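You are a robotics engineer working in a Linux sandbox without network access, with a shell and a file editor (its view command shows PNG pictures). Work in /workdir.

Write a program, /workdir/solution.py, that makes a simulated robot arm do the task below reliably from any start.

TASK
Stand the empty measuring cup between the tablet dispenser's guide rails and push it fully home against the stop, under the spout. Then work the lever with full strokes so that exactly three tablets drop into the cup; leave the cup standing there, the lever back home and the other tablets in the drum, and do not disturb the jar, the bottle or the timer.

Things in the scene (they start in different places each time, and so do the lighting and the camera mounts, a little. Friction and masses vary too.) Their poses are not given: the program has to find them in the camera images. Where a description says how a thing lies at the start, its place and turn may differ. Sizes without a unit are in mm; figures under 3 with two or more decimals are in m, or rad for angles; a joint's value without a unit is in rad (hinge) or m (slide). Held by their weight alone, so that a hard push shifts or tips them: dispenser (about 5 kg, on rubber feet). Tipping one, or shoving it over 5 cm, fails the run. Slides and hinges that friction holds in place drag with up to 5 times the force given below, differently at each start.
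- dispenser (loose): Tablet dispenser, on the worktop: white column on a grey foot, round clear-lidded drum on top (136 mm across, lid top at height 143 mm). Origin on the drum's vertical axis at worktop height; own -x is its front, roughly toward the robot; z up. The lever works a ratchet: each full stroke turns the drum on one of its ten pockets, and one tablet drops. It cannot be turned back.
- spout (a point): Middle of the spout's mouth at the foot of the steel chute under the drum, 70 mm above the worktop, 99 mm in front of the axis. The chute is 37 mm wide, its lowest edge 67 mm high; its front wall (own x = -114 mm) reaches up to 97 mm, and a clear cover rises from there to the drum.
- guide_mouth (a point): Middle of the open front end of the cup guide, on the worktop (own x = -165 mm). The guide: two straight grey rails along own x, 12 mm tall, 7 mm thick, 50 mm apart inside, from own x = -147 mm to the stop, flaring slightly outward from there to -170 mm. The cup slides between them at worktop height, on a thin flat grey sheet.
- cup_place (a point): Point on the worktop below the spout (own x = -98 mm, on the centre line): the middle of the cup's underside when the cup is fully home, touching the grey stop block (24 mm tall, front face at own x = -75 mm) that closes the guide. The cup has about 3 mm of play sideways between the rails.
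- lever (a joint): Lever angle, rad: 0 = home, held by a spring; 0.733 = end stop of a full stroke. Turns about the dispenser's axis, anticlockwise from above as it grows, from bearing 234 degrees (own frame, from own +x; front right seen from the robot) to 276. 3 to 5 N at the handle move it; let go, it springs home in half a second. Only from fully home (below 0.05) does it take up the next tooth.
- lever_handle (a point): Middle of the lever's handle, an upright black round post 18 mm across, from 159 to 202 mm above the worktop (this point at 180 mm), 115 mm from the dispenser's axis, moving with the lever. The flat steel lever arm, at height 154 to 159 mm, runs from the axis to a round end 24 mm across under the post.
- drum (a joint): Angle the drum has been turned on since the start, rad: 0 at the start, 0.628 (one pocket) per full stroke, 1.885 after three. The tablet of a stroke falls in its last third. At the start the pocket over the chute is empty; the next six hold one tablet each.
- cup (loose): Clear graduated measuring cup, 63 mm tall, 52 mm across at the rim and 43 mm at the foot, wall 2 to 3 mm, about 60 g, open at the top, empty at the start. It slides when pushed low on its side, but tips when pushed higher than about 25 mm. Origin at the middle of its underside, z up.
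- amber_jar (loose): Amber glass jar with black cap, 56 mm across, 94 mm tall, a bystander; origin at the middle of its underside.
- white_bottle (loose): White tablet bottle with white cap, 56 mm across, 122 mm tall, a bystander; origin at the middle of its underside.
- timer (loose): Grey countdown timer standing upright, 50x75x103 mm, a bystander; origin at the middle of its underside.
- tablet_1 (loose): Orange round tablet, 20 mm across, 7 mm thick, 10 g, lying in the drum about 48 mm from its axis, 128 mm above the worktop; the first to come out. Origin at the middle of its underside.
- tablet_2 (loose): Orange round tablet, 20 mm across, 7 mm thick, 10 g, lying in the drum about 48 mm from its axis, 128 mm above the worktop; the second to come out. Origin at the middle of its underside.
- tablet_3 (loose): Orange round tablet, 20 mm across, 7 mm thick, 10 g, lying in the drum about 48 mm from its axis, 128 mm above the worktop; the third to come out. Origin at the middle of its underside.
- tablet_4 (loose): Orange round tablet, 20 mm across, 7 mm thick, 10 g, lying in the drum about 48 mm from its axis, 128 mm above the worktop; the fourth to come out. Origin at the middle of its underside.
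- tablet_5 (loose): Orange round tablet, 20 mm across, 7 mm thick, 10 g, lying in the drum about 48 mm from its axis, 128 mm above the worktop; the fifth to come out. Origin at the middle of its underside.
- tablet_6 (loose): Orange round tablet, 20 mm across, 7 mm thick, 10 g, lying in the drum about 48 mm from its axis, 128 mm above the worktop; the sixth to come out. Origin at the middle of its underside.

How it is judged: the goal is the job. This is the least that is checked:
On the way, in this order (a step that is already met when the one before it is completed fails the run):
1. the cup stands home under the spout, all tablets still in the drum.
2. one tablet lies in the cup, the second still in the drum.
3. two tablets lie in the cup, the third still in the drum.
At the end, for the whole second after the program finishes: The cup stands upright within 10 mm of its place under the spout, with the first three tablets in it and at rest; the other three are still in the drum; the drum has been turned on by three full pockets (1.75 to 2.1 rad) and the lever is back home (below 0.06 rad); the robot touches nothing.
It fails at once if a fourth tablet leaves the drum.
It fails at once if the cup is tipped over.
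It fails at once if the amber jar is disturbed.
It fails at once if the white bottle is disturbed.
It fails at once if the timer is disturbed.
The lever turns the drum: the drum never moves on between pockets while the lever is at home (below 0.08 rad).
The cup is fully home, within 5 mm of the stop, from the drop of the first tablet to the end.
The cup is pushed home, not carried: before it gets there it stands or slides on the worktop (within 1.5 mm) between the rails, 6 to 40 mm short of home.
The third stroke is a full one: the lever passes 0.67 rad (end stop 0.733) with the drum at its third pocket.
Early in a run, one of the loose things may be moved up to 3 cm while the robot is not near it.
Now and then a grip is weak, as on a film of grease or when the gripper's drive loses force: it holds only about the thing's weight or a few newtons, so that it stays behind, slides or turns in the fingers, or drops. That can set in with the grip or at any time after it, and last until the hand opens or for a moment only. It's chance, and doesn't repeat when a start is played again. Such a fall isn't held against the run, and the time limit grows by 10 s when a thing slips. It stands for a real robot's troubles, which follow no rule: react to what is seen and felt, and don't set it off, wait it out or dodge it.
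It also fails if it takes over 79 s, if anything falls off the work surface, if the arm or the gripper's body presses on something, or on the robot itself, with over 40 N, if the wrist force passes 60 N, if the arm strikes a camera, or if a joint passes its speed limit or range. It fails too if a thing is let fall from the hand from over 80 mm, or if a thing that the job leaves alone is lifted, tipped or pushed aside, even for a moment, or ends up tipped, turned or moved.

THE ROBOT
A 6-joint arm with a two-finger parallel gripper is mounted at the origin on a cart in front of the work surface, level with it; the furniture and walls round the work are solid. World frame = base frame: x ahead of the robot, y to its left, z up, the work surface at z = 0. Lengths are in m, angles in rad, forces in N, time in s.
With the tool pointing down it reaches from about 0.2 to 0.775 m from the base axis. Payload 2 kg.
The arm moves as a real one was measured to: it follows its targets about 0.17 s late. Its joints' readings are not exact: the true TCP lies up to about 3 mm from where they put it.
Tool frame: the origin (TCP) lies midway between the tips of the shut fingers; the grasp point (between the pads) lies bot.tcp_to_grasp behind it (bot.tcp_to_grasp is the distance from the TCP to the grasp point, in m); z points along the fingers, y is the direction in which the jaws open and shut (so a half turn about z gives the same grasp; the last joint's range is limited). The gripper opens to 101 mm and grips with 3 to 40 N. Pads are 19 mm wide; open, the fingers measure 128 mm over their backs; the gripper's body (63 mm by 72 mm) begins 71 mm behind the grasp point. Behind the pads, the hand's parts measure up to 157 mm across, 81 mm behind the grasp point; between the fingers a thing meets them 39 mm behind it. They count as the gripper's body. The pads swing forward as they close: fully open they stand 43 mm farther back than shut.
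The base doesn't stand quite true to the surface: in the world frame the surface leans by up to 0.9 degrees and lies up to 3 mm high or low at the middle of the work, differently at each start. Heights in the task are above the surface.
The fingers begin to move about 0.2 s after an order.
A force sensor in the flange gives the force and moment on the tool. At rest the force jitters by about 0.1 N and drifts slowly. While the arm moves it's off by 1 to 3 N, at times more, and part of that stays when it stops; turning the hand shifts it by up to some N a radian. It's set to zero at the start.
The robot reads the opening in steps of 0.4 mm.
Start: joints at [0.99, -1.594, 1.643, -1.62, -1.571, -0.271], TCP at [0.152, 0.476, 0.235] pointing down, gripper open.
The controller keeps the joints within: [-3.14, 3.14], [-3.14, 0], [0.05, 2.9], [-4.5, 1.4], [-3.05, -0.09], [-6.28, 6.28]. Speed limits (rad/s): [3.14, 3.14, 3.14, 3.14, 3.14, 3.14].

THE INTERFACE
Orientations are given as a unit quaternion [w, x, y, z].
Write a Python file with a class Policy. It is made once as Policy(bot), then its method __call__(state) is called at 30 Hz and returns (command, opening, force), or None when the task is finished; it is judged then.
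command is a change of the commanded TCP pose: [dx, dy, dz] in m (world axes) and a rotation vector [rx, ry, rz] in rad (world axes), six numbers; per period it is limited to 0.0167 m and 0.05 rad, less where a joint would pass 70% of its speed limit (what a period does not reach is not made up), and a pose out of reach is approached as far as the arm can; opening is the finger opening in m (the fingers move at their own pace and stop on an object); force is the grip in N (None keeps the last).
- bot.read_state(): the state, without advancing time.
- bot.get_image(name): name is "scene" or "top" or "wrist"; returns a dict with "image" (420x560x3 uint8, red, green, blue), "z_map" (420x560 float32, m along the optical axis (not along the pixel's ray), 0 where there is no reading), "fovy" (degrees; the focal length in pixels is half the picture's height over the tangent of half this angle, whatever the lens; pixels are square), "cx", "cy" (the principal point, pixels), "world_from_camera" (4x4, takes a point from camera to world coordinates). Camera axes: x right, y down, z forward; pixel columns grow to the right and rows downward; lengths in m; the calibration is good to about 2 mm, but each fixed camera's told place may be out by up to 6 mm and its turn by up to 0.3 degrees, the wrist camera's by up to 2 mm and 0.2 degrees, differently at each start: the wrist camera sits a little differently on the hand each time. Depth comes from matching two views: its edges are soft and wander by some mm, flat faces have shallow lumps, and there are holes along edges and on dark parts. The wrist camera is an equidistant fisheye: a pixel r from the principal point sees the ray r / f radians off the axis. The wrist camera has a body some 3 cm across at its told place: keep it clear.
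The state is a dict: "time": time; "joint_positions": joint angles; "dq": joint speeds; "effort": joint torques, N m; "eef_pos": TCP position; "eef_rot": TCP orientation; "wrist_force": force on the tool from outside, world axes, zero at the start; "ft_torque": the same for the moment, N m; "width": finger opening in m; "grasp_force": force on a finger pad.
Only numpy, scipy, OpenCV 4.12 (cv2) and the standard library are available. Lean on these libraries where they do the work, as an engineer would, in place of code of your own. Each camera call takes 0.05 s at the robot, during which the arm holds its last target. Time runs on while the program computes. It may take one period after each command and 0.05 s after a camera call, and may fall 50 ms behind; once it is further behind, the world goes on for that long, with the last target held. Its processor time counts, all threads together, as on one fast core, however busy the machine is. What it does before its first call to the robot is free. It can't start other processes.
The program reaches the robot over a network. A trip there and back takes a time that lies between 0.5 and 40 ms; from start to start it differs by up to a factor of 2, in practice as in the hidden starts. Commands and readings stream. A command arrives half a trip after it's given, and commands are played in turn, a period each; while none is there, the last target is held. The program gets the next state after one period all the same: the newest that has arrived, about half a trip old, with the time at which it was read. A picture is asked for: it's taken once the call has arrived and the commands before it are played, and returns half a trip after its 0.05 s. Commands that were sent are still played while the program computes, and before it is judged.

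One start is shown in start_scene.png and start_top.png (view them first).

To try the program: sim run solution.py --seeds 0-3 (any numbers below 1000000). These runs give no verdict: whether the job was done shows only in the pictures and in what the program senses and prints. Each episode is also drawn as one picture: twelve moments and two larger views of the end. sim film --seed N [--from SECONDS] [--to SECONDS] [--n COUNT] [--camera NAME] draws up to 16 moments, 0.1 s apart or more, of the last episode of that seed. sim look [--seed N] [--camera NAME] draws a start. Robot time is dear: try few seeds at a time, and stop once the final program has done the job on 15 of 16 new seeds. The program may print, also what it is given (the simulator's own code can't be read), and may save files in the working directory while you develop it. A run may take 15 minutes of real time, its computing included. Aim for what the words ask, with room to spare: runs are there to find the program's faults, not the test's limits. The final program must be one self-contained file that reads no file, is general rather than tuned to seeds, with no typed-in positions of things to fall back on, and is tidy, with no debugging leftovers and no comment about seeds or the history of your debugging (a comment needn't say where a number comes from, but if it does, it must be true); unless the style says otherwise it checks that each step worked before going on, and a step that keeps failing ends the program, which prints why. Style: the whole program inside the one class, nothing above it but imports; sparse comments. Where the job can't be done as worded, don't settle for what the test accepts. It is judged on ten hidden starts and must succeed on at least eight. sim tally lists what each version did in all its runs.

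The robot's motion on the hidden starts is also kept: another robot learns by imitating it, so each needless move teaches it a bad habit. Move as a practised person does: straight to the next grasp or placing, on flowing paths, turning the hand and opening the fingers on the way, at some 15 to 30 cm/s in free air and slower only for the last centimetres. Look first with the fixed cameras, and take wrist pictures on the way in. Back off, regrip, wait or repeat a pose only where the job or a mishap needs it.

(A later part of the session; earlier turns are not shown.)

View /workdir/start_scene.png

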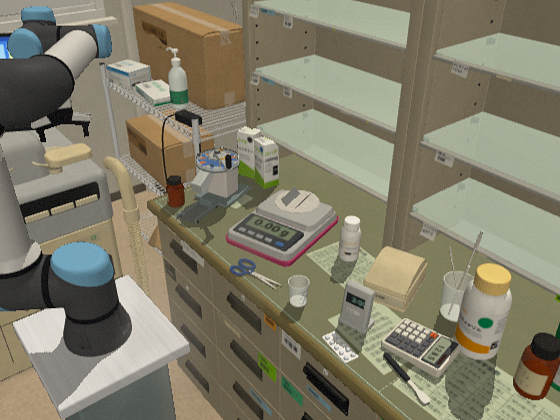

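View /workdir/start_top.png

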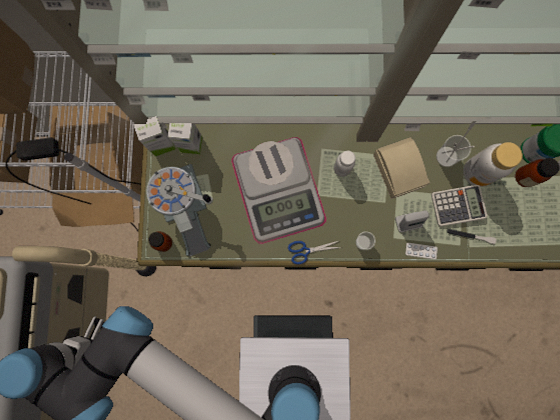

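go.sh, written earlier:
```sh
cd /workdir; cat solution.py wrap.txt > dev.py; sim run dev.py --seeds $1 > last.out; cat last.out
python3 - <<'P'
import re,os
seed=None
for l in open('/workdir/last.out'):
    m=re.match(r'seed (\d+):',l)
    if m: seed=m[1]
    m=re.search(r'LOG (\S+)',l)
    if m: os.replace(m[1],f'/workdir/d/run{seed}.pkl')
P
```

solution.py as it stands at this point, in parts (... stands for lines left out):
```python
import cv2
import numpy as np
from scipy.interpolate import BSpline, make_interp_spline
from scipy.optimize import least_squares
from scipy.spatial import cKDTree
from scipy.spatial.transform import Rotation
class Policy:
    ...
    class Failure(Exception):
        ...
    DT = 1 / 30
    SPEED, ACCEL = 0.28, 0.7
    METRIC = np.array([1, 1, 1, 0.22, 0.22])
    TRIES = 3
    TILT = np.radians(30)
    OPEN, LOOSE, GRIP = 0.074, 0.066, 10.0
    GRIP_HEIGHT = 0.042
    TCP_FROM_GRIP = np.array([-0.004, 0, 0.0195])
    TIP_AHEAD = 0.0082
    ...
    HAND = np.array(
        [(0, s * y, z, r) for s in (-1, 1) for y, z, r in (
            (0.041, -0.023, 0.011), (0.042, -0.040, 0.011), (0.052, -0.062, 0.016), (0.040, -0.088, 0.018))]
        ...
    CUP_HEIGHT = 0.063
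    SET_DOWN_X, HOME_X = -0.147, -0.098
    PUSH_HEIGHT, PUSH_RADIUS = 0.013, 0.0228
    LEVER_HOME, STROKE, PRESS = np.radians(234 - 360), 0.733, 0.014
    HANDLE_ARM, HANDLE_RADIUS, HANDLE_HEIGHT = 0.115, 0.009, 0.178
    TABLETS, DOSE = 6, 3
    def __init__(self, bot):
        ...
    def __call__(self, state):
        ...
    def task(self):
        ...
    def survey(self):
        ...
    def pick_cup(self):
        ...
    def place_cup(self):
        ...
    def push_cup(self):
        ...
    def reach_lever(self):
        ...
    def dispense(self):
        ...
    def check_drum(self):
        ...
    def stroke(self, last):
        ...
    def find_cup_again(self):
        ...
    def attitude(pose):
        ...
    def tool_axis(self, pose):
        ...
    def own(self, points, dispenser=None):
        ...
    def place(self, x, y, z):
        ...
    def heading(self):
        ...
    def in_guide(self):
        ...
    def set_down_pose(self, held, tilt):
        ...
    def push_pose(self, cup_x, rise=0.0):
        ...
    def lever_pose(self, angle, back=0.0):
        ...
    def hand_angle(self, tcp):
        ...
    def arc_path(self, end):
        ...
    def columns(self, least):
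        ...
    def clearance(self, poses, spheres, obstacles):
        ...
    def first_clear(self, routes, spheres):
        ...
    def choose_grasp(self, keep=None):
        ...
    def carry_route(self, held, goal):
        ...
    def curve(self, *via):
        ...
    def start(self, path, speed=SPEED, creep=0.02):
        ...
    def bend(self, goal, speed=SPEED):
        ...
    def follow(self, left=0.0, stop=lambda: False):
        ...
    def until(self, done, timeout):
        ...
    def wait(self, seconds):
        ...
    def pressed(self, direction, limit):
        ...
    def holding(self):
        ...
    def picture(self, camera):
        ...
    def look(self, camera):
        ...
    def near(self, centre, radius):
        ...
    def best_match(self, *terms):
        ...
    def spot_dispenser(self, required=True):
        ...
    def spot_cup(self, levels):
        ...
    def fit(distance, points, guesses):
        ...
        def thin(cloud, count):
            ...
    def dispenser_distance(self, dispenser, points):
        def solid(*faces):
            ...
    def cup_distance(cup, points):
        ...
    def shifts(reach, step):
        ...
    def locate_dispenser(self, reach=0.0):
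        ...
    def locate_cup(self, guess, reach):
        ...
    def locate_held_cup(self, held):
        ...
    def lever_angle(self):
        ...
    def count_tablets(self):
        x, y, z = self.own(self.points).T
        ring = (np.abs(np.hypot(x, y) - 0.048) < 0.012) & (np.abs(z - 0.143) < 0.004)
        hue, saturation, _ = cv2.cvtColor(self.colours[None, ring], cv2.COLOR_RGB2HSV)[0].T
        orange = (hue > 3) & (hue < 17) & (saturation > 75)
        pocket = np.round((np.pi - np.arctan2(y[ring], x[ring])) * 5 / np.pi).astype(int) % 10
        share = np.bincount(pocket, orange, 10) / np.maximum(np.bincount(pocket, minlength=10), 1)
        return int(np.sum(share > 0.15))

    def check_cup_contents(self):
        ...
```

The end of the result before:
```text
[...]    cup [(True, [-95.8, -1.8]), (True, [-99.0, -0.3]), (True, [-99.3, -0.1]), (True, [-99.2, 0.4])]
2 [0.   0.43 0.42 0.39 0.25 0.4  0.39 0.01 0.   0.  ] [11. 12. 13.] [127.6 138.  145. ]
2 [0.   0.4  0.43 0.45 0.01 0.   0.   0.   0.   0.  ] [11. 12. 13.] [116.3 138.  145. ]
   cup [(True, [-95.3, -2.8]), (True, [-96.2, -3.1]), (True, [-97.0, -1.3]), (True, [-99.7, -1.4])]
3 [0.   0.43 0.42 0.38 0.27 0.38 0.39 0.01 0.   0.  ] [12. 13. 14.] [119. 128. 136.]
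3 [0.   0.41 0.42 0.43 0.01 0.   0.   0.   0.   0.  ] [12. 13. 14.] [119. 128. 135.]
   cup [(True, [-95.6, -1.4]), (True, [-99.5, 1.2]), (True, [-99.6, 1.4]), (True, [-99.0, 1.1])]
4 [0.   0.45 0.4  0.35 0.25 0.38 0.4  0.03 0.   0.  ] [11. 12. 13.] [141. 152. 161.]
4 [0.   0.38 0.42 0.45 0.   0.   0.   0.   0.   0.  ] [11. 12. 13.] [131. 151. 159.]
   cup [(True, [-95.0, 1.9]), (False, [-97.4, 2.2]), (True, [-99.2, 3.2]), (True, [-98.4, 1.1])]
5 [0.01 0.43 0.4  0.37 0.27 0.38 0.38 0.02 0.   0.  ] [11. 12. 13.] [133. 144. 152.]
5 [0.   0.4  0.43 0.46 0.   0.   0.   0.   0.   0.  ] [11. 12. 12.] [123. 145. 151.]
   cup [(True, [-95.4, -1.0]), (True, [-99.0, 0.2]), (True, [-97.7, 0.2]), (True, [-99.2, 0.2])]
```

```bash
cd /workdir; sed -i 's/share > 0.15/share > 0.12/' solution.py; bash go.sh 6-11 | grep -v -E "LOG|drawn|printed"; python3 summ.py 6 7 8 9 10 11
```

View /workdir/a.png

View /workdir/b.png

```text
seed 6: ran (24.77 s, 0.06 s of it while the program computed)
  peaks (forces smoothed over 0.04 s; joint_speed as a share of its limit): {'wrist_N': 10.14, 'joint_speed': 0.46}
    Done at 23.3 s: the cup is home and three tablets are dispensed.
seed 7: ran (24.58 s)
  peaks (forces smoothed over 0.04 s; joint_speed as a share of its limit): {'wrist_N': 7.41, 'joint_speed': 0.47}
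    Done at 23.2 s: the cup is home and three tablets are dispensed.
seed 8: ran (25.03 s, 0.05 s of it while the program computed)
  peaks (forces smoothed over 0.04 s; joint_speed as a share of its limit): {'wrist_N': 8.95, 'joint_speed': 0.46}
    Done at 23.6 s: the cup is home and three tablets are dispensed.
seed 9: ran (24.17 s)
  peaks (forces smoothed over 0.04 s; joint_speed as a share of its limit): {'wrist_N': 8.3, 'joint_speed': 0.47}
    Done at 22.8 s: the cup is home and three tablets are dispensed.
seed 10: ran (24.72 s)
  peaks (forces smoothed over 0.04 s; joint_speed as a share of its limit): {'wrist_N': 12.82, 'joint_speed': 0.45}
    Done at 23.4 s: the cup is home and three tablets are dispensed.
seed 11: ran (24.38 s)
  peaks (forces smoothed over 0.04 s; joint_speed as a share of its limit): {'wrist_N': 9.67, 'joint_speed': 0.46}
    Done at 23.0 s: the cup is home and three tablets are dispensed.
6 run
== seed 6 T 23.3
 grasp [ 515.7 -182.    31.6   12.3   30. ] [ 533.5 -182.6   29.8   12.3   30. ] ["('top', 0.08817476227291862)"]
 disp ['[581.5 296.7   8.5  12.3]', '[586.1 296.6   8.5  11.3]'] ['[583.1 299.    8.3  11.7]', '[583.8 297.8   9.1  11.1]', '[581.5 298.8   9.2  11.8]'] ['[581.5 298.8   9.2  11.8]']
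 held ['(([-15.7,   0.1,  16.8]), 30.054', '(([-15.6,   0. ,  16.9]), 29.763']
 cup ['True,([-155.9, -458.7,   -2.2]))', 'True,([-155.5, -458. ,   -1.8]))', 'True,([-148. ,   -0.3,    0.5]))', 'True,([-122. ,   -0.3,    0. ]))', 'True,([-99.4,  -0.5,   0. ]))']
 lever [-0.002, 0.45, 0.741, 0.001, 0.732, 0.003, 0.728, -0.002] ['6', '5', '4', '3']
== seed 7 T 23.2
 grasp [ 508.4 -199.7   18.    10.8   30. ] [ 491.7 -202.2   18.2   10.8   30. ] ["('top', 0.07517323160368922)"]
 disp ['[562.2 303.2  -5.1  10.8]', '[566.  301.6  -5.1   9.8]'] ['[563.9 302.1  -5.4   9.6]', '[564.7 301.3  -4.1   9.1]', '[562.7 301.1  -4.3   9.5]'] ['[562.7 301.1  -4.3   9.5]']
 held ['(([-16.9,   1.4,  16.5]), 29.859', '(([-16.9,   1.5,  16.4]), 29.920']
 cup ['True,([-171.9, -481.8,   -0.1]))', 'True,([-169.9, -483.3,    0.2]))', 'True,([-147.1,    1. ,    0.7]))', 'True,([-121. ,   -0.7,    0.1]))', 'True,([-99.9,  -0.6,   0. ]))']
 lever [0.001, 0.454, 0.742, 0.006, 0.743, 0.002, 0.744, 0.001] ['6', '5', '4', '3']
== seed 8 T 23.6
 grasp [ 452.2 -265.3   27.3   15.8   30. ] [ 462.1 -255.2   25.3   15.8   30. ] ["('top', 0.07295908269834778)"]
 disp ['[558.1 321.    4.2  15.8]', '[554.  320.2   4.2  14.6]'] ['[555.8 325.3   2.2  16.7]', '[555.6 323.9   3.3  16.3]', '[554.4 324.8   3.1  16.6]'] ['[554.4 324.8   3.1  16.6]']
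 held ['(([-17. ,   1.4,  15.3]), 32.674', '(([-16.9,   2.1,  15.4]), 32.118']
 cup ['True,([-255.9, -528.7,   -2.4]))', 'True,([-255.3, -528.5,   -2. ]))', 'True,([-144.9,    0.2,    0.1]))', 'True,([-121.1,    0.6,   -0.3]))', 'True,([-99.6,   0.6,  -0.3]))']
 lever [0.001, 0.426, 0.737, -0.001, 0.738, 0.005, 0.736, -0.0] ['6', '5', '4', '3']
== seed 9 T 22.8
 grasp [ 526.2 -200.3   26.1   16.    30. ] [ 540.  -193.7   27.    16.    30. ] ["('top', 0.07589939200871557)"]
 disp ['[560.2 314.    3.   16. ]', '[562.  312.8   3.   16.1]'] ['[553.8 311.6   4.5  14.1]', '[554.  310.    5.6  13.9]', '[552.2 310.    4.9  14. ]'] ['[552.2 310.    4.9  14. ]']
 held ['(([-15.7,   0.3,  16.3]), 30.122', '(([-15.7,   0.2,  16.3]), 30.015']
 cup ['True,([-165.7, -483.2,    0.4]))', 'True,([-165.4, -482.5,    0.9]))', 'True,([-148.1,   -0.2,   -0.1]))', 'True,([-123.7,   -0.8,   -0.4]))', 'True,([-99.6,  -1.2,  -0.5]))']
 lever [-0.003, 0.428, 0.734, 0.012, 0.732, 0.011, 0.733, 0.002] ['6', '5', '4', '3']
== seed 10 T 23.4
 grasp [ 473.9 -264.    29.7   15.1   30. ] [ 479.1 -283.3   28.9   -4.9   30. ] ["('top', 0.07415181390817245)"]
 disp ['[603.9 322.4   6.6  15.1]', '[602.  322.2   6.6  15.8]'] ['[602.2 321.4   3.7  13.2]', '[602.6 320.2   4.6  13.2]', '[601.7 320.4   4.3  13. ]'] ['[601.7 320.4   4.3  13. ]']
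 held ['(([-12.6,  -3.2,  12.9]), 35.476', '(([-12.9,  -3.2,  12.5]), 36.215']
 cup ['True,([-287.1, -526.9,   -1.8]))', 'True,([-284.8, -549.8,   -1.3]))', 'True,([-284.6, -549.9,   -0.8]))', 'True,([-146.3,   -1.5,    0. ]))', 'True,([-124.5,   -1. ,   -0.4]))', 'True,([-99.7,  -2.1,  -0.4]))']
 lever [-0.001, 0.438, 0.74, -0.002, 0.738, 0.001, 0.741, -0.001] ['6', '5', '4', '3']
== seed 11 T 23.0
 grasp [ 549.1 -165.1   19.    16.1   30. ] [ 537.9 -134.1   17.3   56.1   30. ] ["('top', 0.08826099986584371)"]
 disp ['[551.1 341.2  -4.1  16.1]', '[550.  342.7  -4.1  18.2]'] ['[558.1 341.8  -6.3  15.3]', '[557.8 340.6  -5.2  15.2]', '[556.  341.1  -5.2  15.1]'] ['[556.  341.1  -5.2  15.1]']
 held ['(([-16.2,  -0. ,  16.7]), 30.935', '(([-15.8,  -0.2,  17. ]), 30.533']
 cup ['True,([-149.7, -456.4,   -2. ]))', 'True,([-149.1, -457. ,   -1.7]))', 'True,([-147.2,   -0.7,    0.2]))', 'True,([-125. ,   -1.9,   -0.2]))', 'True,([-99.4,  -2.1,  -0.1]))']
 lever [0.0, 0.417, 0.732, 0.003, 0.732, -0.001, 0.729, -0.007] ['6', '5', '4', '3']
```

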